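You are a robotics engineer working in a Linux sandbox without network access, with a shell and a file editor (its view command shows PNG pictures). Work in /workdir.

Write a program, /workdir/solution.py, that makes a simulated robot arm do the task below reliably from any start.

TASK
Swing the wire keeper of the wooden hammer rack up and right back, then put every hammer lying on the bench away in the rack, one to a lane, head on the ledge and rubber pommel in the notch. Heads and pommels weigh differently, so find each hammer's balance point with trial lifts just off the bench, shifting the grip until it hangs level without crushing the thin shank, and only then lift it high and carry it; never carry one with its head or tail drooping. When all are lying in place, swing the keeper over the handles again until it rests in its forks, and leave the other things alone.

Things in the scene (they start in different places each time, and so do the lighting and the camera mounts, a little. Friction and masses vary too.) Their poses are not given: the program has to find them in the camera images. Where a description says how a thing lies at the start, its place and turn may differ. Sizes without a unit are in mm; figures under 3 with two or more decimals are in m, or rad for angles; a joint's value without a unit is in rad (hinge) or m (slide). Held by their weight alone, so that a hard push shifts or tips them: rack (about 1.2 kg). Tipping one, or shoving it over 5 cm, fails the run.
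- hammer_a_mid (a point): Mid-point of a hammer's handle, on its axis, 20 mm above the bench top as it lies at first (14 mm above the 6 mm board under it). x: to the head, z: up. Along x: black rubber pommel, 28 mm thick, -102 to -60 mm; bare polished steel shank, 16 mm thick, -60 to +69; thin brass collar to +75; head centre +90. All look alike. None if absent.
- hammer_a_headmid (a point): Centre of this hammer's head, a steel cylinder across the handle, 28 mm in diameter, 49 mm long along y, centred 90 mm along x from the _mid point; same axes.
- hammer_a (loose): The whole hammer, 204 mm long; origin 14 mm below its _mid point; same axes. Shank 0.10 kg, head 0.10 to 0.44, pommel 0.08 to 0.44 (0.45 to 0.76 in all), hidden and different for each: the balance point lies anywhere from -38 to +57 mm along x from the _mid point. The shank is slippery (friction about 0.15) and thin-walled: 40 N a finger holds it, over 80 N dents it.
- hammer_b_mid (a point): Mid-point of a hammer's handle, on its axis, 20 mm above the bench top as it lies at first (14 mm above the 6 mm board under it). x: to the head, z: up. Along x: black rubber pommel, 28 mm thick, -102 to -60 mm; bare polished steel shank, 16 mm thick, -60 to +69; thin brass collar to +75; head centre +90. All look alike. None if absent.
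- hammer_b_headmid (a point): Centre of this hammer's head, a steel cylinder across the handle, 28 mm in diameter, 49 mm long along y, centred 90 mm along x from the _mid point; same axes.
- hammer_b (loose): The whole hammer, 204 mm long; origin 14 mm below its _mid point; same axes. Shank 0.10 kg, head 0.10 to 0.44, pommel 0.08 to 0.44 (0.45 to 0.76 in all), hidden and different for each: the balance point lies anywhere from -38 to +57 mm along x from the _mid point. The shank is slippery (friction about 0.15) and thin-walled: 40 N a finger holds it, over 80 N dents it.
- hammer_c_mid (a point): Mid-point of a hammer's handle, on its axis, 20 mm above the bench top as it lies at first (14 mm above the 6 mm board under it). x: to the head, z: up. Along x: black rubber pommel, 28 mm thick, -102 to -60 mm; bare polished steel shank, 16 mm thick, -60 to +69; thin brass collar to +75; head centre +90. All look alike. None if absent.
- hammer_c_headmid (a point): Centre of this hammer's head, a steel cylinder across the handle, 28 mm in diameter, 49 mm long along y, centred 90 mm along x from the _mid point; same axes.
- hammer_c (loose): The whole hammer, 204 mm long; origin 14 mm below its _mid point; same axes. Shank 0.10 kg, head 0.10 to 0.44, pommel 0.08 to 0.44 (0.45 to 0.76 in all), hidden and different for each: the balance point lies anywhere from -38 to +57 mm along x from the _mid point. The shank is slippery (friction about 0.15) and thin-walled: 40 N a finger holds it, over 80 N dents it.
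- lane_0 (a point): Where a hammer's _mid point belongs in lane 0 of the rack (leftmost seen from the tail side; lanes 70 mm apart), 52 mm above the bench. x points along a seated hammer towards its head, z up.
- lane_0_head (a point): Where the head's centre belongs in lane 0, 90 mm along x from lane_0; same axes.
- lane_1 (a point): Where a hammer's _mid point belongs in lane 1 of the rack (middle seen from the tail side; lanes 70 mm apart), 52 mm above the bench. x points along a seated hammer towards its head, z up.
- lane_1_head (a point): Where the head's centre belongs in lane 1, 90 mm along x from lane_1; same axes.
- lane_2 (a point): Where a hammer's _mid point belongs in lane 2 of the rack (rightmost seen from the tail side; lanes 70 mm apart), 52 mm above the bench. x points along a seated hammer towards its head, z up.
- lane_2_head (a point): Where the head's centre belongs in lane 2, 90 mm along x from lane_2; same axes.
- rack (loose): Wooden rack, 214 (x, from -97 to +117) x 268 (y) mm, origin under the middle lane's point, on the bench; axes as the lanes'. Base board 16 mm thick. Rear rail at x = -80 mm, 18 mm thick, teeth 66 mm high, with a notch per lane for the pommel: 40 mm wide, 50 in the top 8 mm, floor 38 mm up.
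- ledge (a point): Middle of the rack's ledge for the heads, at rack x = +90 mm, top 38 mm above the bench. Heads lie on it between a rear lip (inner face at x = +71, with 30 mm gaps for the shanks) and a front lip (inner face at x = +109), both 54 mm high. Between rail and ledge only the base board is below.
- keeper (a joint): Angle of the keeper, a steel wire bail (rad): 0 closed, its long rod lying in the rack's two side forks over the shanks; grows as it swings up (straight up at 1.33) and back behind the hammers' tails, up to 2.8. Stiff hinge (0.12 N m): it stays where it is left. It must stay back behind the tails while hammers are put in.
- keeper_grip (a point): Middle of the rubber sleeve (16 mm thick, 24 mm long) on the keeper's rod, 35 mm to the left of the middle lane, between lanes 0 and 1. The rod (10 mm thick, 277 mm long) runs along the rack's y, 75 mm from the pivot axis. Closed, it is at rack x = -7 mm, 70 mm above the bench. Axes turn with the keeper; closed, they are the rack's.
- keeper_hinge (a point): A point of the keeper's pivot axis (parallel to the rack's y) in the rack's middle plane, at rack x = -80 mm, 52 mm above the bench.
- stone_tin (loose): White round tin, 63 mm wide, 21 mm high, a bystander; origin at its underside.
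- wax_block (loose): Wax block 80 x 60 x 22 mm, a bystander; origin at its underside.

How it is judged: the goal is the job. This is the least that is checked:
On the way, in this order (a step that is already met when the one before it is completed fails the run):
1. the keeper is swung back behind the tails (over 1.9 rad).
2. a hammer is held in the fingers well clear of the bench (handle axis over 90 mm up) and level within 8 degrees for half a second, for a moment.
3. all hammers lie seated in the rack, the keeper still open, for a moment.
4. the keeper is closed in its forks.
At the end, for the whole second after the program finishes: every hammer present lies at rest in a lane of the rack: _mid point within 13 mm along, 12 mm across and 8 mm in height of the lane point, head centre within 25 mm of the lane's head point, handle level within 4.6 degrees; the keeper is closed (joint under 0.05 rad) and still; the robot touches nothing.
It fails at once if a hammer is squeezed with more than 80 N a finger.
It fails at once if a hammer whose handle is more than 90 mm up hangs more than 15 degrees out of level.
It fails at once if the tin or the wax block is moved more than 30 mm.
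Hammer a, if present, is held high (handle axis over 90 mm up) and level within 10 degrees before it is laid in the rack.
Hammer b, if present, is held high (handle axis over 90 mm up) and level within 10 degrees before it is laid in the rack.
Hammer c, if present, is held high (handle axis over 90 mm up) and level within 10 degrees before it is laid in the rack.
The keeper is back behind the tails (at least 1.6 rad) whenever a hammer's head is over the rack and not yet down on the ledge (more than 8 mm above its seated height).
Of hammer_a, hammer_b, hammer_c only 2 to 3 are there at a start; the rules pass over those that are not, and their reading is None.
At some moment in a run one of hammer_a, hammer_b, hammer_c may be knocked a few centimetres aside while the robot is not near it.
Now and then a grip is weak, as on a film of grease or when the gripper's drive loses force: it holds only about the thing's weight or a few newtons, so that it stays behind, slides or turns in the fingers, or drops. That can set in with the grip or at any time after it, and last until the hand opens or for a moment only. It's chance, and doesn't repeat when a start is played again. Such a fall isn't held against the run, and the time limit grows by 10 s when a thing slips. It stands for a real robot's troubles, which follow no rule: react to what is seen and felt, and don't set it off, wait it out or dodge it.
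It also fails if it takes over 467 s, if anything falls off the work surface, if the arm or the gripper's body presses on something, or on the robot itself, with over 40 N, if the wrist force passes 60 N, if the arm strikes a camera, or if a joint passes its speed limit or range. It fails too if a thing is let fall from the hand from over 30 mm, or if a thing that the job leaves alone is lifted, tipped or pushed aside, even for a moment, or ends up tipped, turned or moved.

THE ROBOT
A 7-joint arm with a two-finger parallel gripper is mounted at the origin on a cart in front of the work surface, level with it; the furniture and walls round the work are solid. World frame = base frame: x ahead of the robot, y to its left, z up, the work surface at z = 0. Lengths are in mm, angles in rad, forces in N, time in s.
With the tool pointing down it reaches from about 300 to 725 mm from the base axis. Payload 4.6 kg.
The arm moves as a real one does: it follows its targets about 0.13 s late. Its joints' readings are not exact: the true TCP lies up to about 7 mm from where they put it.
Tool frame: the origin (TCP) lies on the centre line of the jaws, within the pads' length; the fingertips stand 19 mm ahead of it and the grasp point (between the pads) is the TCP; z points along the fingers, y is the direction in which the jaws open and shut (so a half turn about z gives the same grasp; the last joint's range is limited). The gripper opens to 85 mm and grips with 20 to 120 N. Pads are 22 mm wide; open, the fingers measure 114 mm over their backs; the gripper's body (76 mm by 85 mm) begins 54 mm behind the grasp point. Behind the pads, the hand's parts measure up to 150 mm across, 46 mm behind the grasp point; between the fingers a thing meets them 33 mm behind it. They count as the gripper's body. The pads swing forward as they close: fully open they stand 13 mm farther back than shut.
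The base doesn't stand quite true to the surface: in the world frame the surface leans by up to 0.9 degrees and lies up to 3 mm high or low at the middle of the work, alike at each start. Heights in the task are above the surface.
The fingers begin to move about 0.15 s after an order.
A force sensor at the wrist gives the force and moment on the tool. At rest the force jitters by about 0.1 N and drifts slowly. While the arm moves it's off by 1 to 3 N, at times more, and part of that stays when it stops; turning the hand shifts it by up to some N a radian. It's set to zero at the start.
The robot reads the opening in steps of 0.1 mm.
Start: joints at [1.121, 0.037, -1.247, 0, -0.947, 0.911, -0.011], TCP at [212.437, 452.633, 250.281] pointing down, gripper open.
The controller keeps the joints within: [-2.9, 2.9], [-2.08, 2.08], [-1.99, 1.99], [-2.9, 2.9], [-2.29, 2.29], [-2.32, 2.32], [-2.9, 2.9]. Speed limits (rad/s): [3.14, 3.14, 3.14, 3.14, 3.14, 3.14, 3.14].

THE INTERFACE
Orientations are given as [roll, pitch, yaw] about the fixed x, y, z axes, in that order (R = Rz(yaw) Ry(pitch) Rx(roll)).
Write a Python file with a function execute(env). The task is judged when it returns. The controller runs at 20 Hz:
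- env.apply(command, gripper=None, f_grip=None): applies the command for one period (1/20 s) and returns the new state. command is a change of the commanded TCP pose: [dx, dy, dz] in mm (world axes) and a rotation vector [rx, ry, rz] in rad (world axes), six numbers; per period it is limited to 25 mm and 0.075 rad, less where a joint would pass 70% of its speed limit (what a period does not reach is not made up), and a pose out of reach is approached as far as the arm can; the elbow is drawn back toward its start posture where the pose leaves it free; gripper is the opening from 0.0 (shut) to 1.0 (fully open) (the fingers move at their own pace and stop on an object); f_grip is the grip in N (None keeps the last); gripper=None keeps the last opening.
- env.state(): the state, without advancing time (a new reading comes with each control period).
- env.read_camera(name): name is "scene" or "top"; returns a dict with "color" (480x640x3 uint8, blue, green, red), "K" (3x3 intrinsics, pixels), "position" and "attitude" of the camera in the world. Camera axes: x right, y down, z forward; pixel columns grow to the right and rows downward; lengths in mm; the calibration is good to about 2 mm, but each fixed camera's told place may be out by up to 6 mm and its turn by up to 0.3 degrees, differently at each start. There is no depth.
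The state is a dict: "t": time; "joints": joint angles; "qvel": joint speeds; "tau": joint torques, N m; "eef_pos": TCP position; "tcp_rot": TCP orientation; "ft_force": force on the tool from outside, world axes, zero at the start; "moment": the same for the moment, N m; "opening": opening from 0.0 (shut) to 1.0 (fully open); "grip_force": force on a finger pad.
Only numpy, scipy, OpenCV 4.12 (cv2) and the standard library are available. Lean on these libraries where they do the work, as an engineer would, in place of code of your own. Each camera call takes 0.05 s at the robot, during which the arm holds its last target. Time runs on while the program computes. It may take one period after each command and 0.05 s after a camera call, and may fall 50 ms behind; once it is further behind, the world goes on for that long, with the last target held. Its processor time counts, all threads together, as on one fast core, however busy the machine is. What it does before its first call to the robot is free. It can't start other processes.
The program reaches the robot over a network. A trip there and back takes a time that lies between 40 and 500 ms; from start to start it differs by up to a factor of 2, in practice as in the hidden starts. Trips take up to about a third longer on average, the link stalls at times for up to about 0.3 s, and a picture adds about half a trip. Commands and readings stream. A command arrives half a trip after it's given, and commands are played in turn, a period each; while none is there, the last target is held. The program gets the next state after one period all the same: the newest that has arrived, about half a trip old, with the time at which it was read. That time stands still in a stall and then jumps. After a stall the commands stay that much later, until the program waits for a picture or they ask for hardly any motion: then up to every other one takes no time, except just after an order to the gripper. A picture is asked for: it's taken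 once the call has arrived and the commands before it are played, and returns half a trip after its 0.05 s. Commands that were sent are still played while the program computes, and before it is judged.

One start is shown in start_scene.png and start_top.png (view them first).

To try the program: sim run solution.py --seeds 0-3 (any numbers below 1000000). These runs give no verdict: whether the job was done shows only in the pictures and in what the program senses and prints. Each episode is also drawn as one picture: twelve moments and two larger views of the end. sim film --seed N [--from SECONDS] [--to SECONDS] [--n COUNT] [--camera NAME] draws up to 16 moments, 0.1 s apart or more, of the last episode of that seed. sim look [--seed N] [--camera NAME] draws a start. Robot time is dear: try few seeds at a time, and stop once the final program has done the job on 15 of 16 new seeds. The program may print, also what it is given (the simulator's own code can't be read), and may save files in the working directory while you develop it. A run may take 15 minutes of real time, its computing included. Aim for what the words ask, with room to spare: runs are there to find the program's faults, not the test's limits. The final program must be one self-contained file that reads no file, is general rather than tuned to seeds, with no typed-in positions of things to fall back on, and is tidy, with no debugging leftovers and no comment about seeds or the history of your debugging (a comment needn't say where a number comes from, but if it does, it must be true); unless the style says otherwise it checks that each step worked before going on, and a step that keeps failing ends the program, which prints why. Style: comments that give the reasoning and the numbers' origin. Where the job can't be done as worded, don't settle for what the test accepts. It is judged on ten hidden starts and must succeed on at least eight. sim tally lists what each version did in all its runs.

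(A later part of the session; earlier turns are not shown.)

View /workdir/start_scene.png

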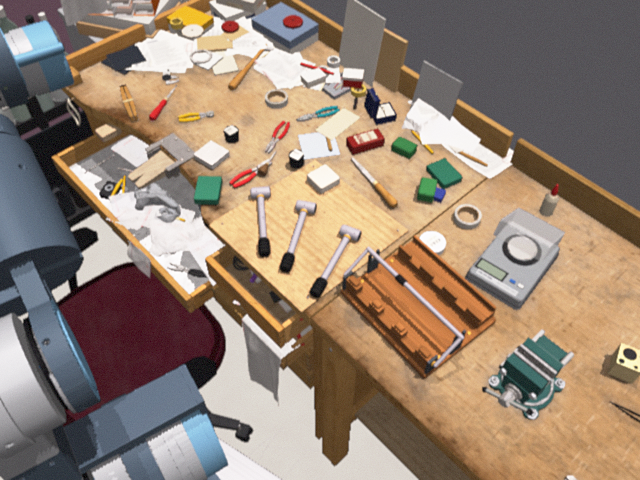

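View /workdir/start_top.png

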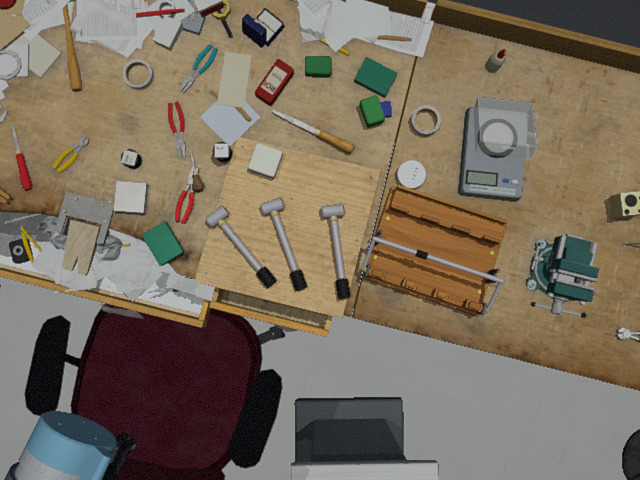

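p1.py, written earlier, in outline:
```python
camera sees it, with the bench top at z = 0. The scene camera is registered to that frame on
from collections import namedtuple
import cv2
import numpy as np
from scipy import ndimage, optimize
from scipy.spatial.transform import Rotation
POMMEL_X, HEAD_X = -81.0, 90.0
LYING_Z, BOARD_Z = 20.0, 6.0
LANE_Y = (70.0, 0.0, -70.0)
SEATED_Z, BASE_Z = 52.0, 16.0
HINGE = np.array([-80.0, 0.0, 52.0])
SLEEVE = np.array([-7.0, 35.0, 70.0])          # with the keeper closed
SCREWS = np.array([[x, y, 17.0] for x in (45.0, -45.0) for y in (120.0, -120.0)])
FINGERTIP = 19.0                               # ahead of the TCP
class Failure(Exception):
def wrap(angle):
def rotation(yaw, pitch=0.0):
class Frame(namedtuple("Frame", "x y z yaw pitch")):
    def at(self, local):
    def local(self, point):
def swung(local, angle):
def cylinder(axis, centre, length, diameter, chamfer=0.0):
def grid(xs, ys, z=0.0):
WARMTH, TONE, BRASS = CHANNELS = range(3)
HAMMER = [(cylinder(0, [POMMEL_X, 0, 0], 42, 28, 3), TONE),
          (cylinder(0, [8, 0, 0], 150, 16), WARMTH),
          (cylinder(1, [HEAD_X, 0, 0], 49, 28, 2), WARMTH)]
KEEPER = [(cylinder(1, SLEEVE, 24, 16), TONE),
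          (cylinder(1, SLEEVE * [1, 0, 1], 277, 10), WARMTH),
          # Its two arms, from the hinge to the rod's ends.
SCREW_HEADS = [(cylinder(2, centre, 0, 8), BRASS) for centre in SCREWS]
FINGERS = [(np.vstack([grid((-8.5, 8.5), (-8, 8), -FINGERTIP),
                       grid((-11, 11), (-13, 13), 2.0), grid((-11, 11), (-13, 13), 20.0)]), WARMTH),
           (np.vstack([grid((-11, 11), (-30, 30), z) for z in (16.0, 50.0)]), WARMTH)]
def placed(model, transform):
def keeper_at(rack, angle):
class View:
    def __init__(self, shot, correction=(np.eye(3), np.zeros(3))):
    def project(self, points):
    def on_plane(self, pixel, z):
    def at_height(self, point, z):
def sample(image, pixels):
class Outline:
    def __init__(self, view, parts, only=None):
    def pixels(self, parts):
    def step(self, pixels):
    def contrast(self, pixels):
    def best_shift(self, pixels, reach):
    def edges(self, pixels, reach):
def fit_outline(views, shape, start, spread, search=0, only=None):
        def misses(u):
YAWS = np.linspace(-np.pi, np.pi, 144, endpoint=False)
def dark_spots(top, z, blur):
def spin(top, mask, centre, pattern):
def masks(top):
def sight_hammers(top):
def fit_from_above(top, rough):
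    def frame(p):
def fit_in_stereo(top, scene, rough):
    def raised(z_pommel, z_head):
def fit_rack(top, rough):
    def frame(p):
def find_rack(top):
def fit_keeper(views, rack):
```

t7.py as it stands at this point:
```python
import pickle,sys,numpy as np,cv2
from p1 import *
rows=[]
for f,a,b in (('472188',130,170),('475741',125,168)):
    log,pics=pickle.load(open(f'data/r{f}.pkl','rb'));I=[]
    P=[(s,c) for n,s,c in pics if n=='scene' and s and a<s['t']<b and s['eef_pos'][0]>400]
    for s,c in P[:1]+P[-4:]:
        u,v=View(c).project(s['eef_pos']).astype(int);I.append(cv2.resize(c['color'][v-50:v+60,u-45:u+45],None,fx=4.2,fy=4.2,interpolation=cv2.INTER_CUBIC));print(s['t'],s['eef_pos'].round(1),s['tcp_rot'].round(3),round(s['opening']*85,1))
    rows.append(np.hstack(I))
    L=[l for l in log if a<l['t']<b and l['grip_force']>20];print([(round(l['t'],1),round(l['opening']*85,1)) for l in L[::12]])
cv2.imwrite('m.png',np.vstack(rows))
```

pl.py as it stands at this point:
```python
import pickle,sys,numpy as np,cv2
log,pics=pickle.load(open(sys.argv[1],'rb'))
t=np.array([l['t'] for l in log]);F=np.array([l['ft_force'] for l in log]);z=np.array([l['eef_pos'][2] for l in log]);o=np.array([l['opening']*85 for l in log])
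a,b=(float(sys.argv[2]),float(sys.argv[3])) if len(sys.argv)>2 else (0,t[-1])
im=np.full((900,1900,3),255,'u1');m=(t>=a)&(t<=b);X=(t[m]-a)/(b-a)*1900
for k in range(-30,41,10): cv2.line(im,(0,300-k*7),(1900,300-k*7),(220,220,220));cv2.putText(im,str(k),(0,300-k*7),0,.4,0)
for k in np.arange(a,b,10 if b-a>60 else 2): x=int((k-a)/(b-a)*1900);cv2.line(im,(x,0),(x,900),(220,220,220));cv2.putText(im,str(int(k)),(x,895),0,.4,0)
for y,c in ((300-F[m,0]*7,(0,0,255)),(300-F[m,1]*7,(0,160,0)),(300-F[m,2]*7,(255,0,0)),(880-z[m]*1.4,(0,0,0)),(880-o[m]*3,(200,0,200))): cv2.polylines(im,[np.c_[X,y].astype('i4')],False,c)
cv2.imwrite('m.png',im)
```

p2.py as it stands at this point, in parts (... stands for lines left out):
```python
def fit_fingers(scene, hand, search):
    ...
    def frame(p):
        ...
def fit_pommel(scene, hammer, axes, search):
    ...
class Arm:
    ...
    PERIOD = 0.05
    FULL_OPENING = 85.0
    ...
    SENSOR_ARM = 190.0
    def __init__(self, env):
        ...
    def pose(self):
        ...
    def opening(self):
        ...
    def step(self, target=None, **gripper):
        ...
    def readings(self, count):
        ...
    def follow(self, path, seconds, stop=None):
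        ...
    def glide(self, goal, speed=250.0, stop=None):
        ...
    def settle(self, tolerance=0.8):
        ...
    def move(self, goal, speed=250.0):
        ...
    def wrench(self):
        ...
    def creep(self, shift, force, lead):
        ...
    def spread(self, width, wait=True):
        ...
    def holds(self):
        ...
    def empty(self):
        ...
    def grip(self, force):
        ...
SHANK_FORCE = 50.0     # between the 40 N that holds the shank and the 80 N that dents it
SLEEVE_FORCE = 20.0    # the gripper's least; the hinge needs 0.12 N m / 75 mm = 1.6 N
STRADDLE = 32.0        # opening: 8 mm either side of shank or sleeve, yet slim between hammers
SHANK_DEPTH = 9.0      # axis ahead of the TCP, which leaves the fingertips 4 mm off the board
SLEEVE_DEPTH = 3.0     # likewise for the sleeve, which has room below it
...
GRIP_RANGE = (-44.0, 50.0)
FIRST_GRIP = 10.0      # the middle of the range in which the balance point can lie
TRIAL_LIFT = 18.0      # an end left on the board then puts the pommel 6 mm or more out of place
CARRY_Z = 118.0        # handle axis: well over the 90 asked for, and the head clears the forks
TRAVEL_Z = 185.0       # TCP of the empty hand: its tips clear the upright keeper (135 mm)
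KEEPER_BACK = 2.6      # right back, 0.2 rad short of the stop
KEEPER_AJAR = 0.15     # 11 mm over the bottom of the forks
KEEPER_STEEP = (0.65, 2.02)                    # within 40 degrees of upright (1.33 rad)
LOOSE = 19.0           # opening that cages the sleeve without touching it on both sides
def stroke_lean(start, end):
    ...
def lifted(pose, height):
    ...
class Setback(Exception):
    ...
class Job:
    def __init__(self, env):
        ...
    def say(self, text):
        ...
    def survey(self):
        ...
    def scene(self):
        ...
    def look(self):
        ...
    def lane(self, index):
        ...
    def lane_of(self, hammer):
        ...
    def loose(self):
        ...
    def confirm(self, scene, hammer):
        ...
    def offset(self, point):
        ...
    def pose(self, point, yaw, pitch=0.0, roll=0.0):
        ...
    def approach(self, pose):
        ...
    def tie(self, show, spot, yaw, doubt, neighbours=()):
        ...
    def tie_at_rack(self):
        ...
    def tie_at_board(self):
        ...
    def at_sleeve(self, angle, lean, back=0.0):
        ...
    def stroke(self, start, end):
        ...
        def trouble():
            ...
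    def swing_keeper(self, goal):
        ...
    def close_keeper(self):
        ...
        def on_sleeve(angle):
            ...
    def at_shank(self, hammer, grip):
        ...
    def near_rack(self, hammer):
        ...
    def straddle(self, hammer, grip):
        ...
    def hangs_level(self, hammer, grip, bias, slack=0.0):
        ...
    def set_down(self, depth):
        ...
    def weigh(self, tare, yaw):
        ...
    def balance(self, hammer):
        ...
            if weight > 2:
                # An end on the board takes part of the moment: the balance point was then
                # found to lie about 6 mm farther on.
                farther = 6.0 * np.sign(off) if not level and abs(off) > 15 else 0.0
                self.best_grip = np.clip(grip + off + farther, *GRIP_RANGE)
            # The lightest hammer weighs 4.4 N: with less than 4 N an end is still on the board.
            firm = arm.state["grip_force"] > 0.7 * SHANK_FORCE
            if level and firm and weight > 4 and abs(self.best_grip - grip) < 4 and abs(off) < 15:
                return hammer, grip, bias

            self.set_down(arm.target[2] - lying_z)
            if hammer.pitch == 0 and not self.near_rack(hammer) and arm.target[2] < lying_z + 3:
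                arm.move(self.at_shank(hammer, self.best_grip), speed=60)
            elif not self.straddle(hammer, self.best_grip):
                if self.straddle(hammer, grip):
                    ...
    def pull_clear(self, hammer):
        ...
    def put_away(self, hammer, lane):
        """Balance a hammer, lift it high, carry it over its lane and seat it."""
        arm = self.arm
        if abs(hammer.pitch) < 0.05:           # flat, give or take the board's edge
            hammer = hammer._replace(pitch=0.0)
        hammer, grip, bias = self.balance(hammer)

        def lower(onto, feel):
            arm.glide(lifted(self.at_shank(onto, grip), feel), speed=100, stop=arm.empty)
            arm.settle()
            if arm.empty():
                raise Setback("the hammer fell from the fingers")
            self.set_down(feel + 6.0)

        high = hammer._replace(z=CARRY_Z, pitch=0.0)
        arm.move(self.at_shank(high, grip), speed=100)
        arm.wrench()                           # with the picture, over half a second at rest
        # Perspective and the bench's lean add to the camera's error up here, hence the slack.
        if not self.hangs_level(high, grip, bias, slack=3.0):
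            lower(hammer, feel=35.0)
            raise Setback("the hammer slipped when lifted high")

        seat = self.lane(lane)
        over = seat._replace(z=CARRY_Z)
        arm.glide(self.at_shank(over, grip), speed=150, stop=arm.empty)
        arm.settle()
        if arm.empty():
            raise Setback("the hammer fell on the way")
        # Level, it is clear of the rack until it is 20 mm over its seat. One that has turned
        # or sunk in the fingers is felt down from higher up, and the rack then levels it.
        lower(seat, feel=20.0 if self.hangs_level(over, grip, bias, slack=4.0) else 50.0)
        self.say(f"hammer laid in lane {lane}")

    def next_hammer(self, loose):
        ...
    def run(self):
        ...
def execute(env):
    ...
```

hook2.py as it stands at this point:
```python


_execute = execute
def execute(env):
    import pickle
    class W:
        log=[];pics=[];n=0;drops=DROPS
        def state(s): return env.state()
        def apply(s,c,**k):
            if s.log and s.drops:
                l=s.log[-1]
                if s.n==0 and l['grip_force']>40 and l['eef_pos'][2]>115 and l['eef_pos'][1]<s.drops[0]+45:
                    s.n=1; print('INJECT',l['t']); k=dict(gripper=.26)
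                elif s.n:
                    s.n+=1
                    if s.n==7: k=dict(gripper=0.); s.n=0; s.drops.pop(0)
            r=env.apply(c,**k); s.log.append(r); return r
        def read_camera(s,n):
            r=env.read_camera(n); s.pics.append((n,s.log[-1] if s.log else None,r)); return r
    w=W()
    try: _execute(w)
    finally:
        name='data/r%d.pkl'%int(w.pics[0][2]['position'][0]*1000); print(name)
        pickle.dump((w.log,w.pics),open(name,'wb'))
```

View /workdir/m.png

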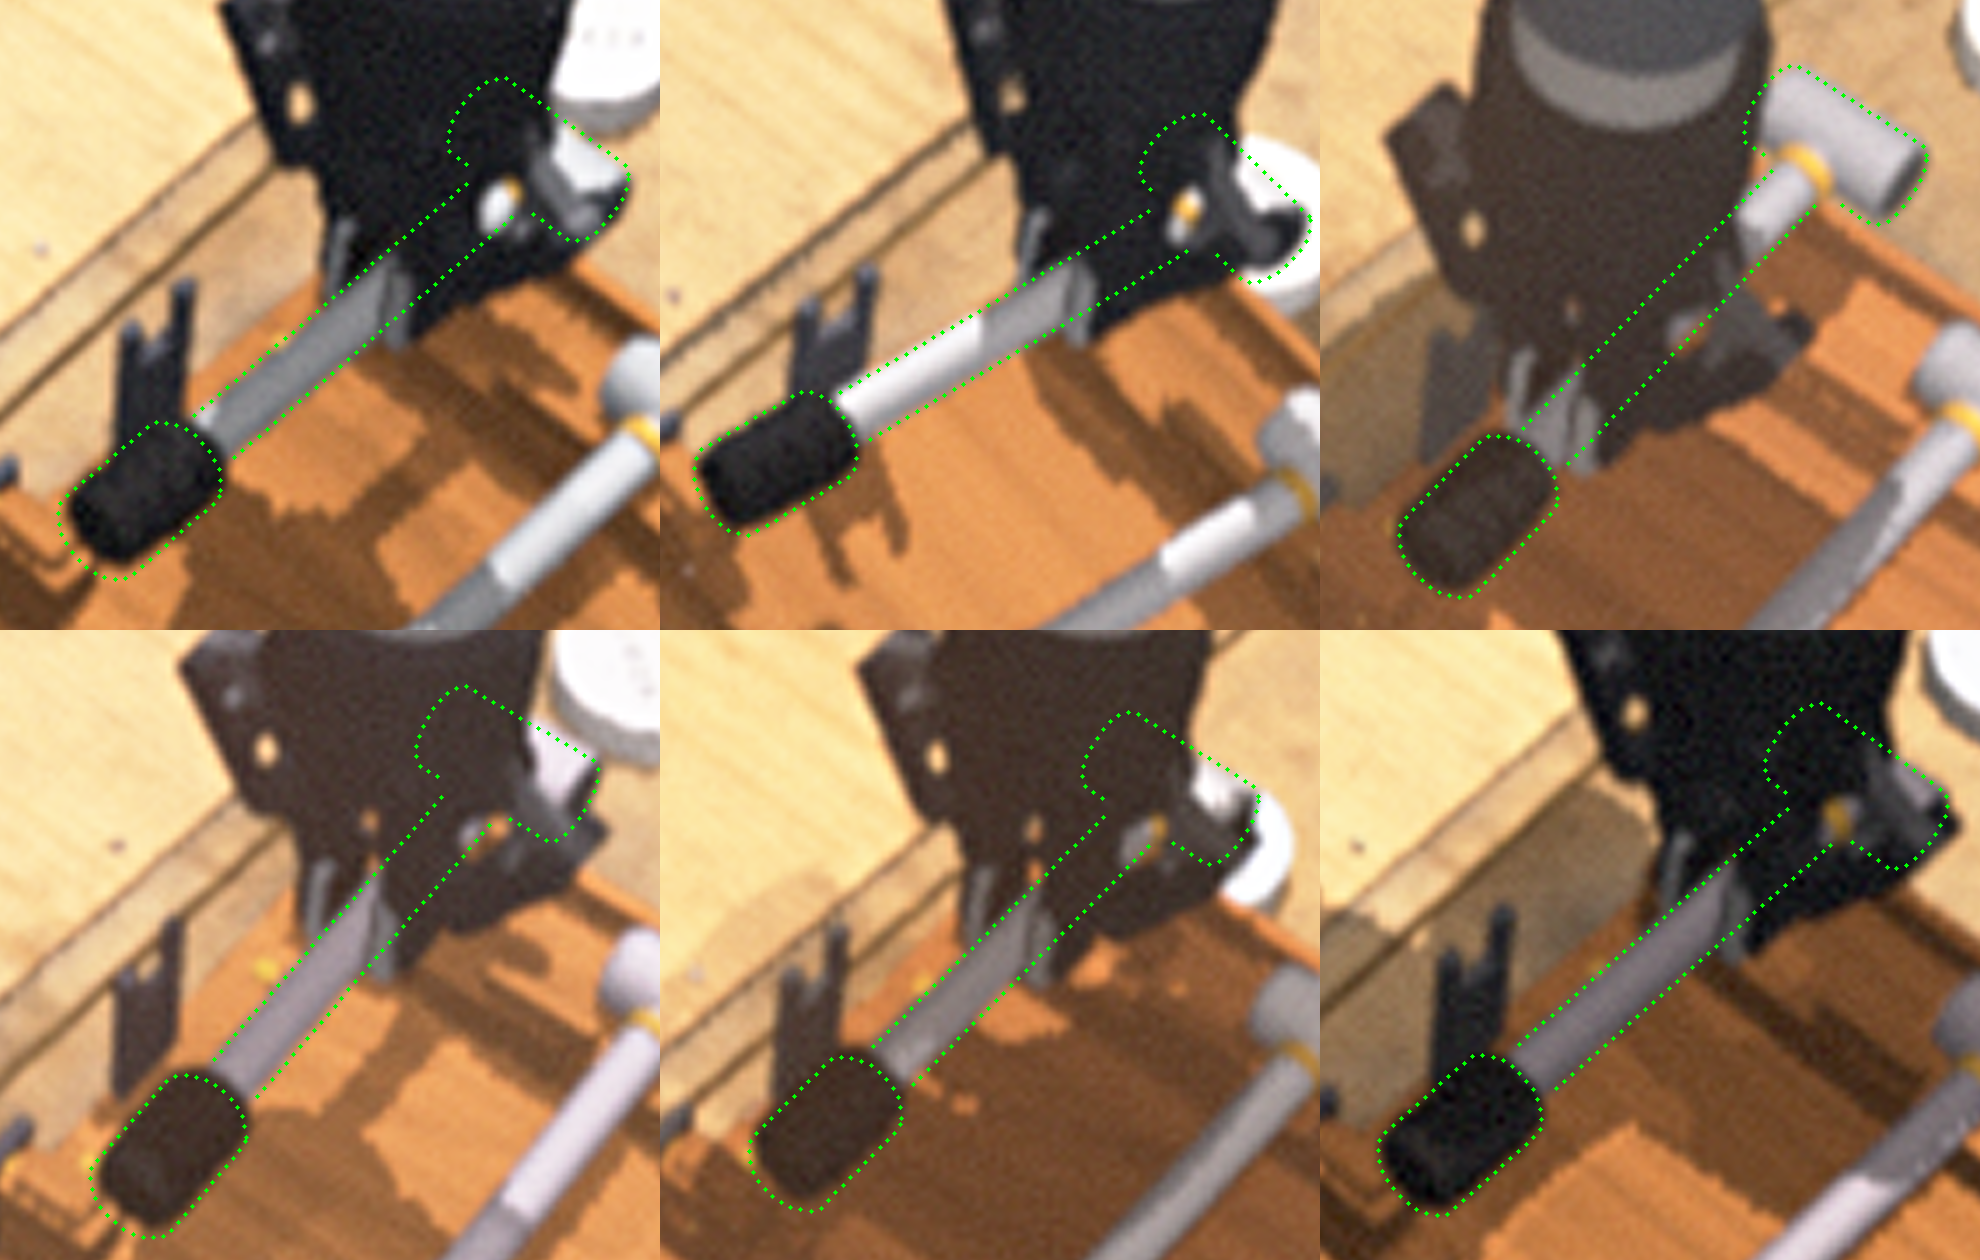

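```bash
cd /workdir; python3 - <<'E'
def sub(s,a,b):
    assert s.count(a)==1,a
    return s.replace(a,b)
s=open('p2.py').read()
s=sub(s,'''        seat = self.lane(lane)
''','''        # Aimed at the lane's own point, hammers were measured to end up 1.5 mm ahead of it.
        seat = Frame(*self.lane(lane).at([-1.5, 0, 0]), self.rack.yaw, 0.0)
''')
s=sub(s,'''            if level and firm and weight > 4 and abs(self.best_grip - grip) < 4 and abs(off) < 15:
''','''            balanced = abs(self.best_grip - grip) < 4 and abs(off) < 15
            if level and firm and balanced and weight > 4 and grip < GRIP_RANGE[1] + 2:
''')
open('p2.py','w').write(s)
h=open('hook2.py').read()
h=h.replace("l['eef_pos'][1]<s.drops[0]+45","s.y<s.drops[0] and c[1]<-1 and l['t']>s.last+10").replace("if s.log and s.drops:","s.y+=c[1]\n            if s.log and s.drops:").replace("n=0;drops","n=0;y=452.6;last=0;drops").replace("s.n=1;","s.n=1; s.last=l['t'];")
open('hook2.py','w').write(h)
E
(cat p1.py p2.py; echo "DROPS=[-135,-85]"; cat hook2.py) > inj.py;(cat p1.py p2.py; echo "DROPS=[-10,-50]"; cat hook2.py) > inj2.py;  sim run inj.py --seeds 12-13 > log3.txt; sim run inj2.py --seeds 14-15 >> log3.txt; grep -v "load\|stroke\|rack moved\|fingers 0" log3.txt
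```

```text
seed 12: stopped at 467.01 s: out of time (467.01 s, 2.91 s of it while the program computed)
  peaks (forces smoothed over 0.04 s; joint_speed as a share of its limit): {'wrist_N': 27.7, 'joint_speed': 0.42}
  printed:
       0.0 s  2 hammers, keeper at 0.31 rad
       fingers 1.0
      17.3 s  arm tied to the cameras, offset [ 4.6 -6.   1.8] mm
      48.1 s  keeper swung to 2.60 rad
       stereo 0.98
       stereo 0.99
       hammer in rack [ 29.8 332.2  20.3] 0.718 -0.006 None
       hammer in rack [-39.2 442.1  20. ] 0.955 -0.003 None
       keeper 2.588
       pommel (0, 1) [-0.   0.1] 1.0
       pommel (0, 1) [ 0.4 -0.1] 1.0
       fingers 1.0
      67.2 s  arm tied to the cameras, offset [ 2.1 -2.9  4.8] mm
       pommel (0, 1) [0.5 0.4] 1.0
       pommel (0, 1) [ 0.6 -0.8] 1.0
       pommel (1, 2) [ 0.6 16.4] 0.92
      85.3 s  trial at +10 mm: 6.9 N acting +26.4 mm from the grip, not level
       down 18.0 16.52410326178309
       pommel (0, 1) [-0.8  0. ] 1.0
       pommel (1, 2) [ 0.3 -0.7] 1.0
      99.4 s  trial at +44 mm: 6.7 N acting -2.8 mm from the grip, level
       pommel (1, 2) [-0.2 -0.2] 0.48
       down 41.0 34.84023306842157
     116.4 s  setback: the hammer slipped when lifted high
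       stereo 0.99
       stereo 0.99
       hammer in rack [ 29.6 331.   20. ] 0.714 -0.007 None
       hammer in rack [-39.2 442.1  20.1] 0.955 -0.004 None
       keeper 2.588
       pommel (0, 1) [0.3 0.4] 1.0
       pommel (0, 1) [ 0.4 -0.6] 1.0
       pommel (1, 2) [ 0.2 -0.1] 1.0
     142.1 s  trial at +41 mm: 6.8 N acting -1.4 mm from the grip, level
       pommel (1, 2) [-0.   0.7] 0.46
       down 41.0 34.98538241878372
     159.9 s  setback: the hammer slipped when lifted high
       stereo 0.99
       stereo 0.99
       hammer in rack [ 30.1 330.4  19.9] 0.713 -0.008 None
       hammer in rack [-39.2 442.   20.1] 0.955 -0.004 None
       keeper 2.588
       pommel (0, 1) [0.3 0.3] 1.0
       pommel (0, 1) [ 0.5 -0.6] 1.0
       pommel (1, 2) [ 0.3 -0.1] 1.0
     185.8 s  trial at +39 mm: 6.8 N acting +1.4 mm from the grip, level
       pommel (1, 2) [-0.1  0.6] 0.49
       down 41.0 34.963899146861976
     203.7 s  setback: the hammer slipped when lifted high
       stereo 0.99
       stereo 0.99
       hammer in rack [ 30.6 329.8  20. ] 0.711 -0.007 None
       hammer in rack [-39.1 442.1  20.1] 0.955 -0.004 None
       keeper 2.588
       pommel (0, 1) [0.2 0.3] 1.0
       pommel (0, 1) [ 0.2 -0.7] 1.0
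       pommel (1, 2) [0.2 0.1] 1.0
     230.0 s  trial at +41 mm: 6.6 N acting -1.1 mm from the grip, level
       pommel (1, 2) [-0.   0.6] 0.46
       down 41.0 34.940436653323225
     248.2 s  setback: the hammer slipped when lifted high
       stereo 0.99
       stereo 0.99
       hammer in rack [ 31.1 329.1  20. ] 0.71 -0.007 None
       hammer in rack [-39.2 442.1  20. ] 0.955 -0.004 None
       keeper 2.588
       pommel (0, 1) [0.2 0.4] 1.0
       pommel (0, 1) [ 0.5 -0.7] 1.0
       pommel (1, 2) [ 0.3 -0.1] 1.0
     274.0 s  trial at +39 mm: 6.9 N acting +1.4 mm from the grip, level
       pommel (1, 2) [0.  0.6] 0.46
       down 41.0 35.02467078974776
     291.6 s  setback: the hammer slipped when lifted high
       stereo 0.99
       stereo 0.99
       hammer in rack [ 31.6 328.3  20.2] 0.709 -0.007 None
       hammer in rack [-39.2 442.1  20. ] 0.955 -0.004 None
       keeper 2.588
       pommel (0, 1) [0.2 0.3] 1.0
       pommel (0, 1) [ 0.1 -0.7] 1.0
       pommel (1, 2) [0.3 0.3] 1.0
     318.0 s  trial at +41 mm: 6.8 N acting +0.4 mm from the grip, level
       pommel (1, 2) [-0.1  0.9] 0.44
       down 41.0 34.89533840725249
     336.3 s  setback: the hammer slipped when lifted high
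       stereo 0.99
       stereo 0.99
       hammer in rack [ 32.2 327.6  20.1] 0.707 -0.008 None
       hammer in rack [-39.2 442.   20. ] 0.955 -0.004 None
       keeper 2.588
       pommel (0, 1) [0.2 0.4] 1.0
       pommel (0, 1) [ 0.5 -0.7] 1.0
       pommel (1, 2) [ 0.3 -0.3] 1.0
     362.4 s  trial at +41 mm: 6.8 N acting -1.6 mm from the grip, level
       pommel (1, 2) [0.1 0.2] 0.44
       down 41.0 35.0272142022909
     380.0 s  setback: the hammer slipped when lifted high
       stereo 0.99
       stereo 0.99
       hammer in rack [ 32.7 326.8  20.2] 0.706 -0.007 None
       hammer in rack [-39.2 442.1  20.1] 0.955 -0.004 None
       keeper 2.588
       pommel (0, 1) [0.3 0.2] 1.0
       pommel (0, 1) [ 0.5 -0.8] 1.0
       pommel (1, 2) [ 0.4 -0.1] 1.0
     405.9 s  trial at +39 mm: 6.8 N acting +1.5 mm from the grip, level
       pommel (1, 2) [-0.1  0.4] 0.46
       down 41.0 34.940434457697826
     423.9 s  setback: the hammer slipped when lifted high
       stereo 0.99
       stereo 0.99
       hammer in rack [ 33.2 326.2  20.2] 0.705 -0.006 None
       hammer in rack [-39.1 442.   20. ] 0.955 -0.004 None
       keeper 2.588
       pommel (0, 1) [0.4 0.3] 1.0
       pommel (0, 1) [ 0.2 -0.8] 1.0
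       pommel (1, 2) [0.3 0. ] 1.0
     450.1 s  trial at +41 mm: 6.7 N acting -0.1 mm from the grip, level
       pommel (1, 2) [-0.1  0.9] 0.46
    data/r479124.pkl
seed 13: ran (335.52 s, 2.53 s of it while the program computed)
  peaks (forces smoothed over 0.04 s; joint_speed as a share of its limit): {'wrist_N': 32.86, 'joint_speed': 0.43}
  printed:
       0.0 s  3 hammers, keeper at 0.39 rad
       fingers 1.0
      16.1 s  arm tied to the cameras, offset [ 0.8 -3.   2.3] mm
      43.7 s  keeper swung to 2.60 rad
       stereo 0.99
       stereo 0.98
       stereo 0.98
       hammer in rack [-159.1  378.4   19.9] 1.027 -0.005 None
       hammer in rack [-76.9 259.2  19.9] 0.57 -0.005 None
       hammer in rack [-113.1  309.8   19.9] 0.748 -0.004 None
       keeper 2.6
       pommel (0, 1) [1.1 0.3] 1.0
       pommel (0, 1) [0.7 0.4] 1.0
      59.4 s  arm tied to the cameras, offset [-1.8 -1.2  4.4] mm
       pommel (0, 1) [0.6 0.7] 1.0
       pommel (0, 1) [ 0.7 -1.4] 1.0
       pommel (1, 2) [ 0.6 16. ] 1.0
      75.7 s  trial at +10 mm: 5.6 N acting +29.7 mm from the grip, not level
       down 18.000000000000007 16.688333640915353
       pommel (0, 1) [-0.3 -0.9] 1.0
       pommel (1, 2) [-0.3  0. ] 1.0
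      87.8 s  trial at +47 mm: 5.5 N acting -2.4 mm from the grip, level
       pommel (1, 2) [0.5 1.9] 1.0
    INJECT 91.8917
      93.4 s  setback: the hammer fell on the way
       stereo 0.98
       stereo 0.99
       stereo 0.87
       hammer in rack [-113.2  310.    19.9] 0.748 -0.004 None
       hammer in rack [-159.3  378.5   19.9] 1.028 -0.005 None
       hammer in rack [-16.7   6.   58.7] 0.017 -0.078 None
       keeper 2.602
       pommel (0, 1) [-0.5  0.2] 1.0
       pommel (0, 1) [-0.6 -0. ] 1.0
       pommel (1, 2) [ 0.5 -0.2] 1.0
     123.0 s  trial at +44 mm: 5.6 N acting -0.4 mm from the grip, level
       pommel (1, 2) [0.3 0.7] 1.0
    INJECT 125.125
       pommel (1, 2) [0. 0.] 0.0
     127.5 s  setback: the hammer fell from the fingers
       stereo 0.99
       stereo 0.89
       stereo 0.98
       hammer in rack [-159.2  378.6   19.9] 1.027 -0.005 None
       hammer in rack [-9.   5.2 58. ] 0.086 -0.066 None
       hammer in rack [-113.2  310.1   19.9] 0.748 -0.004 None
       keeper 2.602
       pommel (0, 1) [-0.3  0.1] 1.0
       pommel (0, 1) [-0.4 -0.1] 1.0
       pommel (1, 2) [0.4 0.2] 1.0
     157.3 s  trial at +44 mm: 5.6 N acting -1.0 mm from the grip, level
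       pommel (1, 2) [0.3 1.2] 1.0
       pommel (1, 2) [0.2 1.5] 1.0
       down 26.0 11.439069257428443
     167.2 s  hammer laid in lane 1
       stereo 0.99
       stereo 0.97
       stereo 0.98
       hammer in rack [-159.4  378.4   19.9] 1.028 -0.005 None
       hammer in rack [ 0.7  5.6 53.4] 0.006 -0.013 1
       hammer in rack [-113.3  309.9   19.9] 0.748 -0.004 None
       keeper 2.603
       pommel (0, 1) [0.9 0.7] 1.0
       pommel (0, 1) [0.9 0.2] 1.0
       pommel (1, 2) [ -1.8 -10.7] 1.0
     190.7 s  trial at +10 mm: 5.7 N acting -19.9 mm from the grip, not level
       down 18.0 16.52275574146381
       pommel (0, 1) [ 0.7 -0.3] 1.0
       pommel (1, 2) [ 0.  -0.5] 1.0
     202.8 s  trial at -16 mm: 6.5 N acting -16.8 mm from the grip, level
       down 17.999999999999993 None
       pommel (0, 1) [ 1.  -0.3] 1.0
       pommel (1, 2) [0.1 0.1] 1.0
     214.7 s  trial at -33 mm: 6.5 N acting -0.9 mm from the grip, level
       pommel (1, 2) [0.2 2.3] 1.0
       pommel (1, 2) [1.7 2.9] 1.0
       down 26.0 20.640770101112636
     229.4 s  hammer laid in lane 2
       stereo 0.99
       stereo 0.98
       stereo 0.96
       hammer in rack [-159.4  378.5   19.8] 1.028 -0.005 None
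       hammer in rack [ 0.6  5.6 53.4] 0.006 -0.016 1
       hammer in rack [  0.3 -69.3  52.6] -0.003 -0.022 2
       keeper 2.606
       pommel (0, 1) [1.1 0.6] 1.0
       pommel (0, 1) [ 1.2 -0.3] 1.0
       pommel (1, 2) [ 0.2 -0.2] 1.0
     252.8 s  trial at +10 mm: 6.2 N acting +12.4 mm from the grip, level
       down 18.0 None
       pommel (0, 1) [ 1.  -0.3] 1.0
       pommel (1, 2) [ 0.3 -0.7] 0.97
     264.5 s  trial at +22 mm: 6.1 N acting +0.6 mm from the grip, level
       pommel (1, 2) [0.3 0.8] 1.0
       pommel (1, 2) [1.  0.9] 0.98
       down 26.0 19.890480011666142
     279.0 s  hammer laid in lane 0
       stereo 0.97
       stereo 0.97
       stereo 0.96
       hammer in rack [-0.6 69.3 53.9] -0.003 -0.018 0
       hammer in rack [ 0.6  5.6 53.4] 0.006 -0.015 1
       hammer in rack [  0.3 -69.3  52.7] -0.003 -0.02 2
       keeper 2.605
     313.8 s  keeper swung to 0.15 rad
       home -1.0549911442812885
     328.0 s  keeper pressed into its forks
       stereo 0.93
       stereo 0.93
       stereo 0.94
       hammer in rack [  0.3 -69.2  52.6] -0.003 -0.021 2
       hammer in rack [ 0.5  5.6 53.4] 0.006 -0.016 1
       hammer in rack [-0.7 69.3 53.8] -0.003 -0.018 0
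       keeper 0.007
     332.1 s  done: all hammers seated, keeper closed
    data/r498502.pkl
seed 12 drawn, picture: /workdir/pics/film_24_12.png
seed 13 drawn, picture: /workdir/pics/film_24_13.png
2 run
seed 14: ran (218.36 s, 3.21 s of it while the program computed)
  peaks (forces smoothed over 0.04 s; joint_speed as a share of its limit): {'wrist_N': 22.82, 'joint_speed': 0.45}
  printed:
       0.0 s  2 hammers, keeper at 0.23 rad
      14.9 s  arm tied to the cameras, offset [ 5.  -6.9  2.4] mm
      42.1 s  keeper swung to 2.60 rad
       stereo 0.99
       stereo 0.98
       hammer in rack [-35.5 256.8  19.6] 0.075 -0.004 None
       hammer in rack [-99.8 473.4  20.1] 0.863 -0.001 None
       keeper 2.601
       pommel (0, 1) [-0.3 -0.2] 1.0
       pommel (0, 1) [0.4 0.4] 1.0
       fingers 1.0
      58.2 s  arm tied to the cameras, offset [ 4.  -5.6  3.9] mm
       pommel (0, 1) [-0.6  0.6] 1.0
       pommel (0, 1) [-0.5  0.4] 1.0
       pommel (1, 2) [-3.5 -9.2] 1.0
      73.5 s  trial at +10 mm: 6.3 N acting -25.7 mm from the grip, not level
       down 18.0 16.475386753302487
       pommel (0, 1) [-0.2 -0.5] 1.0
       pommel (1, 2) [-0.1 -0.8] 1.0
      85.1 s  trial at -22 mm: 6.9 N acting -9.8 mm from the grip, level
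       down 18.0 None
       pommel (0, 1) [-0.3 -0.5] 1.0
       pommel (1, 2) [ 0.  -0.8] 1.0
      96.1 s  trial at -32 mm: 6.9 N acting -0.8 mm from the grip, level
       pommel (1, 2) [-0.3  3.9] 1.0
    INJECT 99.0083
     100.7 s  setback: the hammer fell on the way
       stereo 0.98
       stereo 0.89
       hammer in rack [-99.7 473.4  20.2] 0.863 -0.001 None
       hammer in rack [-23.1 162.7  13.5] 0.017 -0.015 None
       keeper 2.601
       pommel (0, 1) [-0.8 -0.7] 0.55
       pommel (0, 1) [ 0.5 -0.7] 0.36
     128.1 s  setback: cannot see the pommel of the gripped hammer
       stereo 0.98
       stereo 0.86
       hammer in rack [-100.2  470.1   20.2] 0.868 -0.0 None
       hammer in rack [-22.2 159.   14.1] 0.021 -0.01 None
       keeper 2.599
       pommel (0, 1) [ 0.2 -0.5] 0.48
     138.9 s  setback: a hammer is no longer where it was seen
       stereo 0.86
       stereo 0.98
       hammer in rack [-22.3 159.1  14.1] 0.021 -0.009 None
       hammer in rack [-100.3  470.1   20.2] 0.868 -0.001 None
       keeper 2.6
       pommel (0, 1) [ 0.5 -0.5] 0.48
     149.1 s  setback: a hammer is no longer where it was seen
       stereo 0.87
       stereo 0.98
       hammer in rack [-22.3 159.1  14.1] 0.021 -0.008 None
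       hammer in rack [-100.3  470.1   20.2] 0.868 -0.001 None
       keeper 2.599
       pommel (0, 1) [ 0.4 -0.5] 0.48
     159.4 s  setback: a hammer is no longer where it was seen
       stereo 0.98
       stereo 0.87
       hammer in rack [-100.3  470.    20.2] 0.868 -0.001 None
       hammer in rack [-22.3 159.   14.1] 0.021 -0.008 None
       keeper 2.599
       pommel (0, 1) [ 0.5 -0.5] 0.48
     169.8 s  setback: a hammer is no longer where it was seen
       stereo 0.98
       stereo 0.87
       hammer in rack [-100.3  470.1   20.1] 0.868 -0.001 None
       hammer in rack [-22.2 159.1  14.1] 0.021 -0.009 None
       keeper 2.599
       pommel (0, 1) [ 0.2 -0.4] 0.48
     179.9 s  setback: a hammer is no longer where it was seen
       stereo 0.87
       stereo 0.98
       hammer in rack [-22.3 159.1  14.1] 0.021 -0.009 None
       hammer in rack [-100.5  470.    20.2] 0.868 -0.0 None
       keeper 2.599
       pommel (0, 1) [ 0.5 -0.4] 0.5
     190.2 s  setback: a hammer is no longer where it was seen
       stereo 0.86
       stereo 0.98
       hammer in rack [-22.2 159.1  14.1] 0.021 -0.009 None
       hammer in rack [-100.3  470.1   20.2] 0.868 -0.001 None
       keeper 2.599
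       pommel (0, 1) [ 0.5 -0.4] 0.5
     200.4 s  setback: a hammer is no longer where it was seen
       stereo 0.86
       stereo 0.98
       hammer in rack [-22.3 159.   14.1] 0.021 -0.009 None
       hammer in rack [-100.3  470.1   20.1] 0.868 -0.0 None
       keeper 2.6
       pommel (0, 1) [ 0.4 -0.4] 0.48
     210.6 s  setback: a hammer is no longer where it was seen
       stereo 0.86
       stereo 0.98
       hammer in rack [-22.2 159.   14.1] 0.021 -0.008 None
       hammer in rack [-100.4  470.1   20.2] 0.868 -0.001 None
       keeper 2.6
    giving up: the job is still not done after 11 rounds
    data/r474569.pkl
seed 15: ran (192.82 s, 1.18 s of it while the program computed)
  peaks (forces smoothed over 0.04 s; joint_speed as a share of its limit): {'wrist_N': 28.79, 'joint_speed': 0.43}
  printed:
       0.0 s  2 hammers, keeper at 0.27 rad
       fingers 1.0
      14.8 s  arm tied to the cameras, offset [ 5.6 -4.7  2.3] mm
      41.7 s  keeper swung to 2.60 rad
       stereo 0.97
       stereo 0.98
       hammer in rack [-54.9 236.6  20.3] 0.283 -0.006 None
       hammer in rack [-19.8 327.   19.6] 0.482 -0.005 None
       keeper 2.59
       pommel (0, 1) [-0.1  0. ] 0.95
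       pommel (0, 1) [0.7 0.1] 1.0
      57.3 s  arm tied to the cameras, offset [ 3.7 -2.7  3.9] mm
       pommel (0, 1) [-0.2  0.4] 0.98
       pommel (0, 1) [-0.2 -0.3] 1.0
       pommel (1, 2) [ 0.7 16.1] 0.95
      72.1 s  trial at +10 mm: 5.6 N acting +30.5 mm from the grip, not level
       down 18.0 16.53233087767922
       pommel (0, 1) [-2.2 -0.4] 0.98
       pommel (1, 2) [-0.  -0.2] 1.0
      83.6 s  trial at +48 mm: 5.7 N acting -1.2 mm from the grip, level
       pommel (1, 2) [-0.5  2.1] 0.74
    INJECT 86.45
      88.1 s  setback: the hammer fell on the way
       stereo 0.96
       stereo 0.99
       hammer in rack [-47.6 199.7  19.7] 0.116 -0.011 None
       hammer in rack [-19.7 327.1  19.6] 0.481 -0.006 None
       keeper 2.652
       pommel (0, 1) [-0.3  0.2] 1.0
       pommel (0, 1) [-0.1 -0.4] 0.95
       pommel (1, 2) [ -0.2 -18.3] 0.98
     116.0 s  setback: the hammer slipped out in a trial lift
       stereo 0.97
       stereo 0.99
       hammer in rack [-47.4 199.   19.7] 0.118 -0.011 None
       hammer in rack [-19.7 327.1  19.6] 0.481 -0.006 None
       keeper 2.652
       pommel (0, 1) [-0.2  0.3] 1.0
       pommel (0, 1) [-0.2 -0.4] 1.0
       pommel (1, 2) [0.2 1.1] 1.0
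     143.8 s  trial at +47 mm: 6.0 N acting +0.7 mm from the grip, level
       pommel (1, 2) [-0.3  3.8] 1.0
    INJECT 146.7583
     148.3 s  setback: the hammer fell on the way
       stereo 0.72
       stereo 0.98
       hammer in rack [-26.3  99.2  48.7] 0.484 0.036 None
       hammer in rack [-18.1 326.8  19.6] 0.477 -0.005 None
       keeper 2.651
       pommel (0, 1) [1.5 1. ] 0.98
    giving up: the arm does not reach [ 5.625e+02 -8.252e+01  8.663e+01  0.000e+00  0.000e+00  2.300e-01]
    data/r478339.pkl
seed 14 drawn, picture: /workdir/pics/film_26_14.png
seed 15 drawn, picture: /workdir/pics/film_26_15.png
2 run
```

```bash
cd /workdir; cat > t7.py <<'E'
import pickle,sys,numpy as np,cv2
from p1 import *
I=[]
for f,t,cam in (('479124',102,'scene'),('474569',104,'top'),('474569',104,'scene'),('474569',138,'scene'),('478339',152,'top'),('478339',152,'scene'),('478339',400,'scene'),('498502',97,'top')):
    log,pics=pickle.load(open(f'data/r{f}.pkl','rb'))
    s,c=min([(s,x) for n,s,x in pics if n==cam and s],key=lambda p:abs(p[0]['t']-t))
    u,v=View(c).project(np.array([560,-50 if f!='479124' else 170,40])).astype(int);I.append(cv2.resize(c['color'][v-80:v+70,u-60:u+60],None,fx=4,fy=4,interpolation=cv2.INTER_CUBIC))
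cv2.imwrite('z.png',np.vstack([np.hstack(I[:4]),np.hstack(I[4:])]))
E
python3 t7.py; python3 pl.py data/r478339.pkl 150 193
```

View /workdir/z.png

View /workdir/m.png

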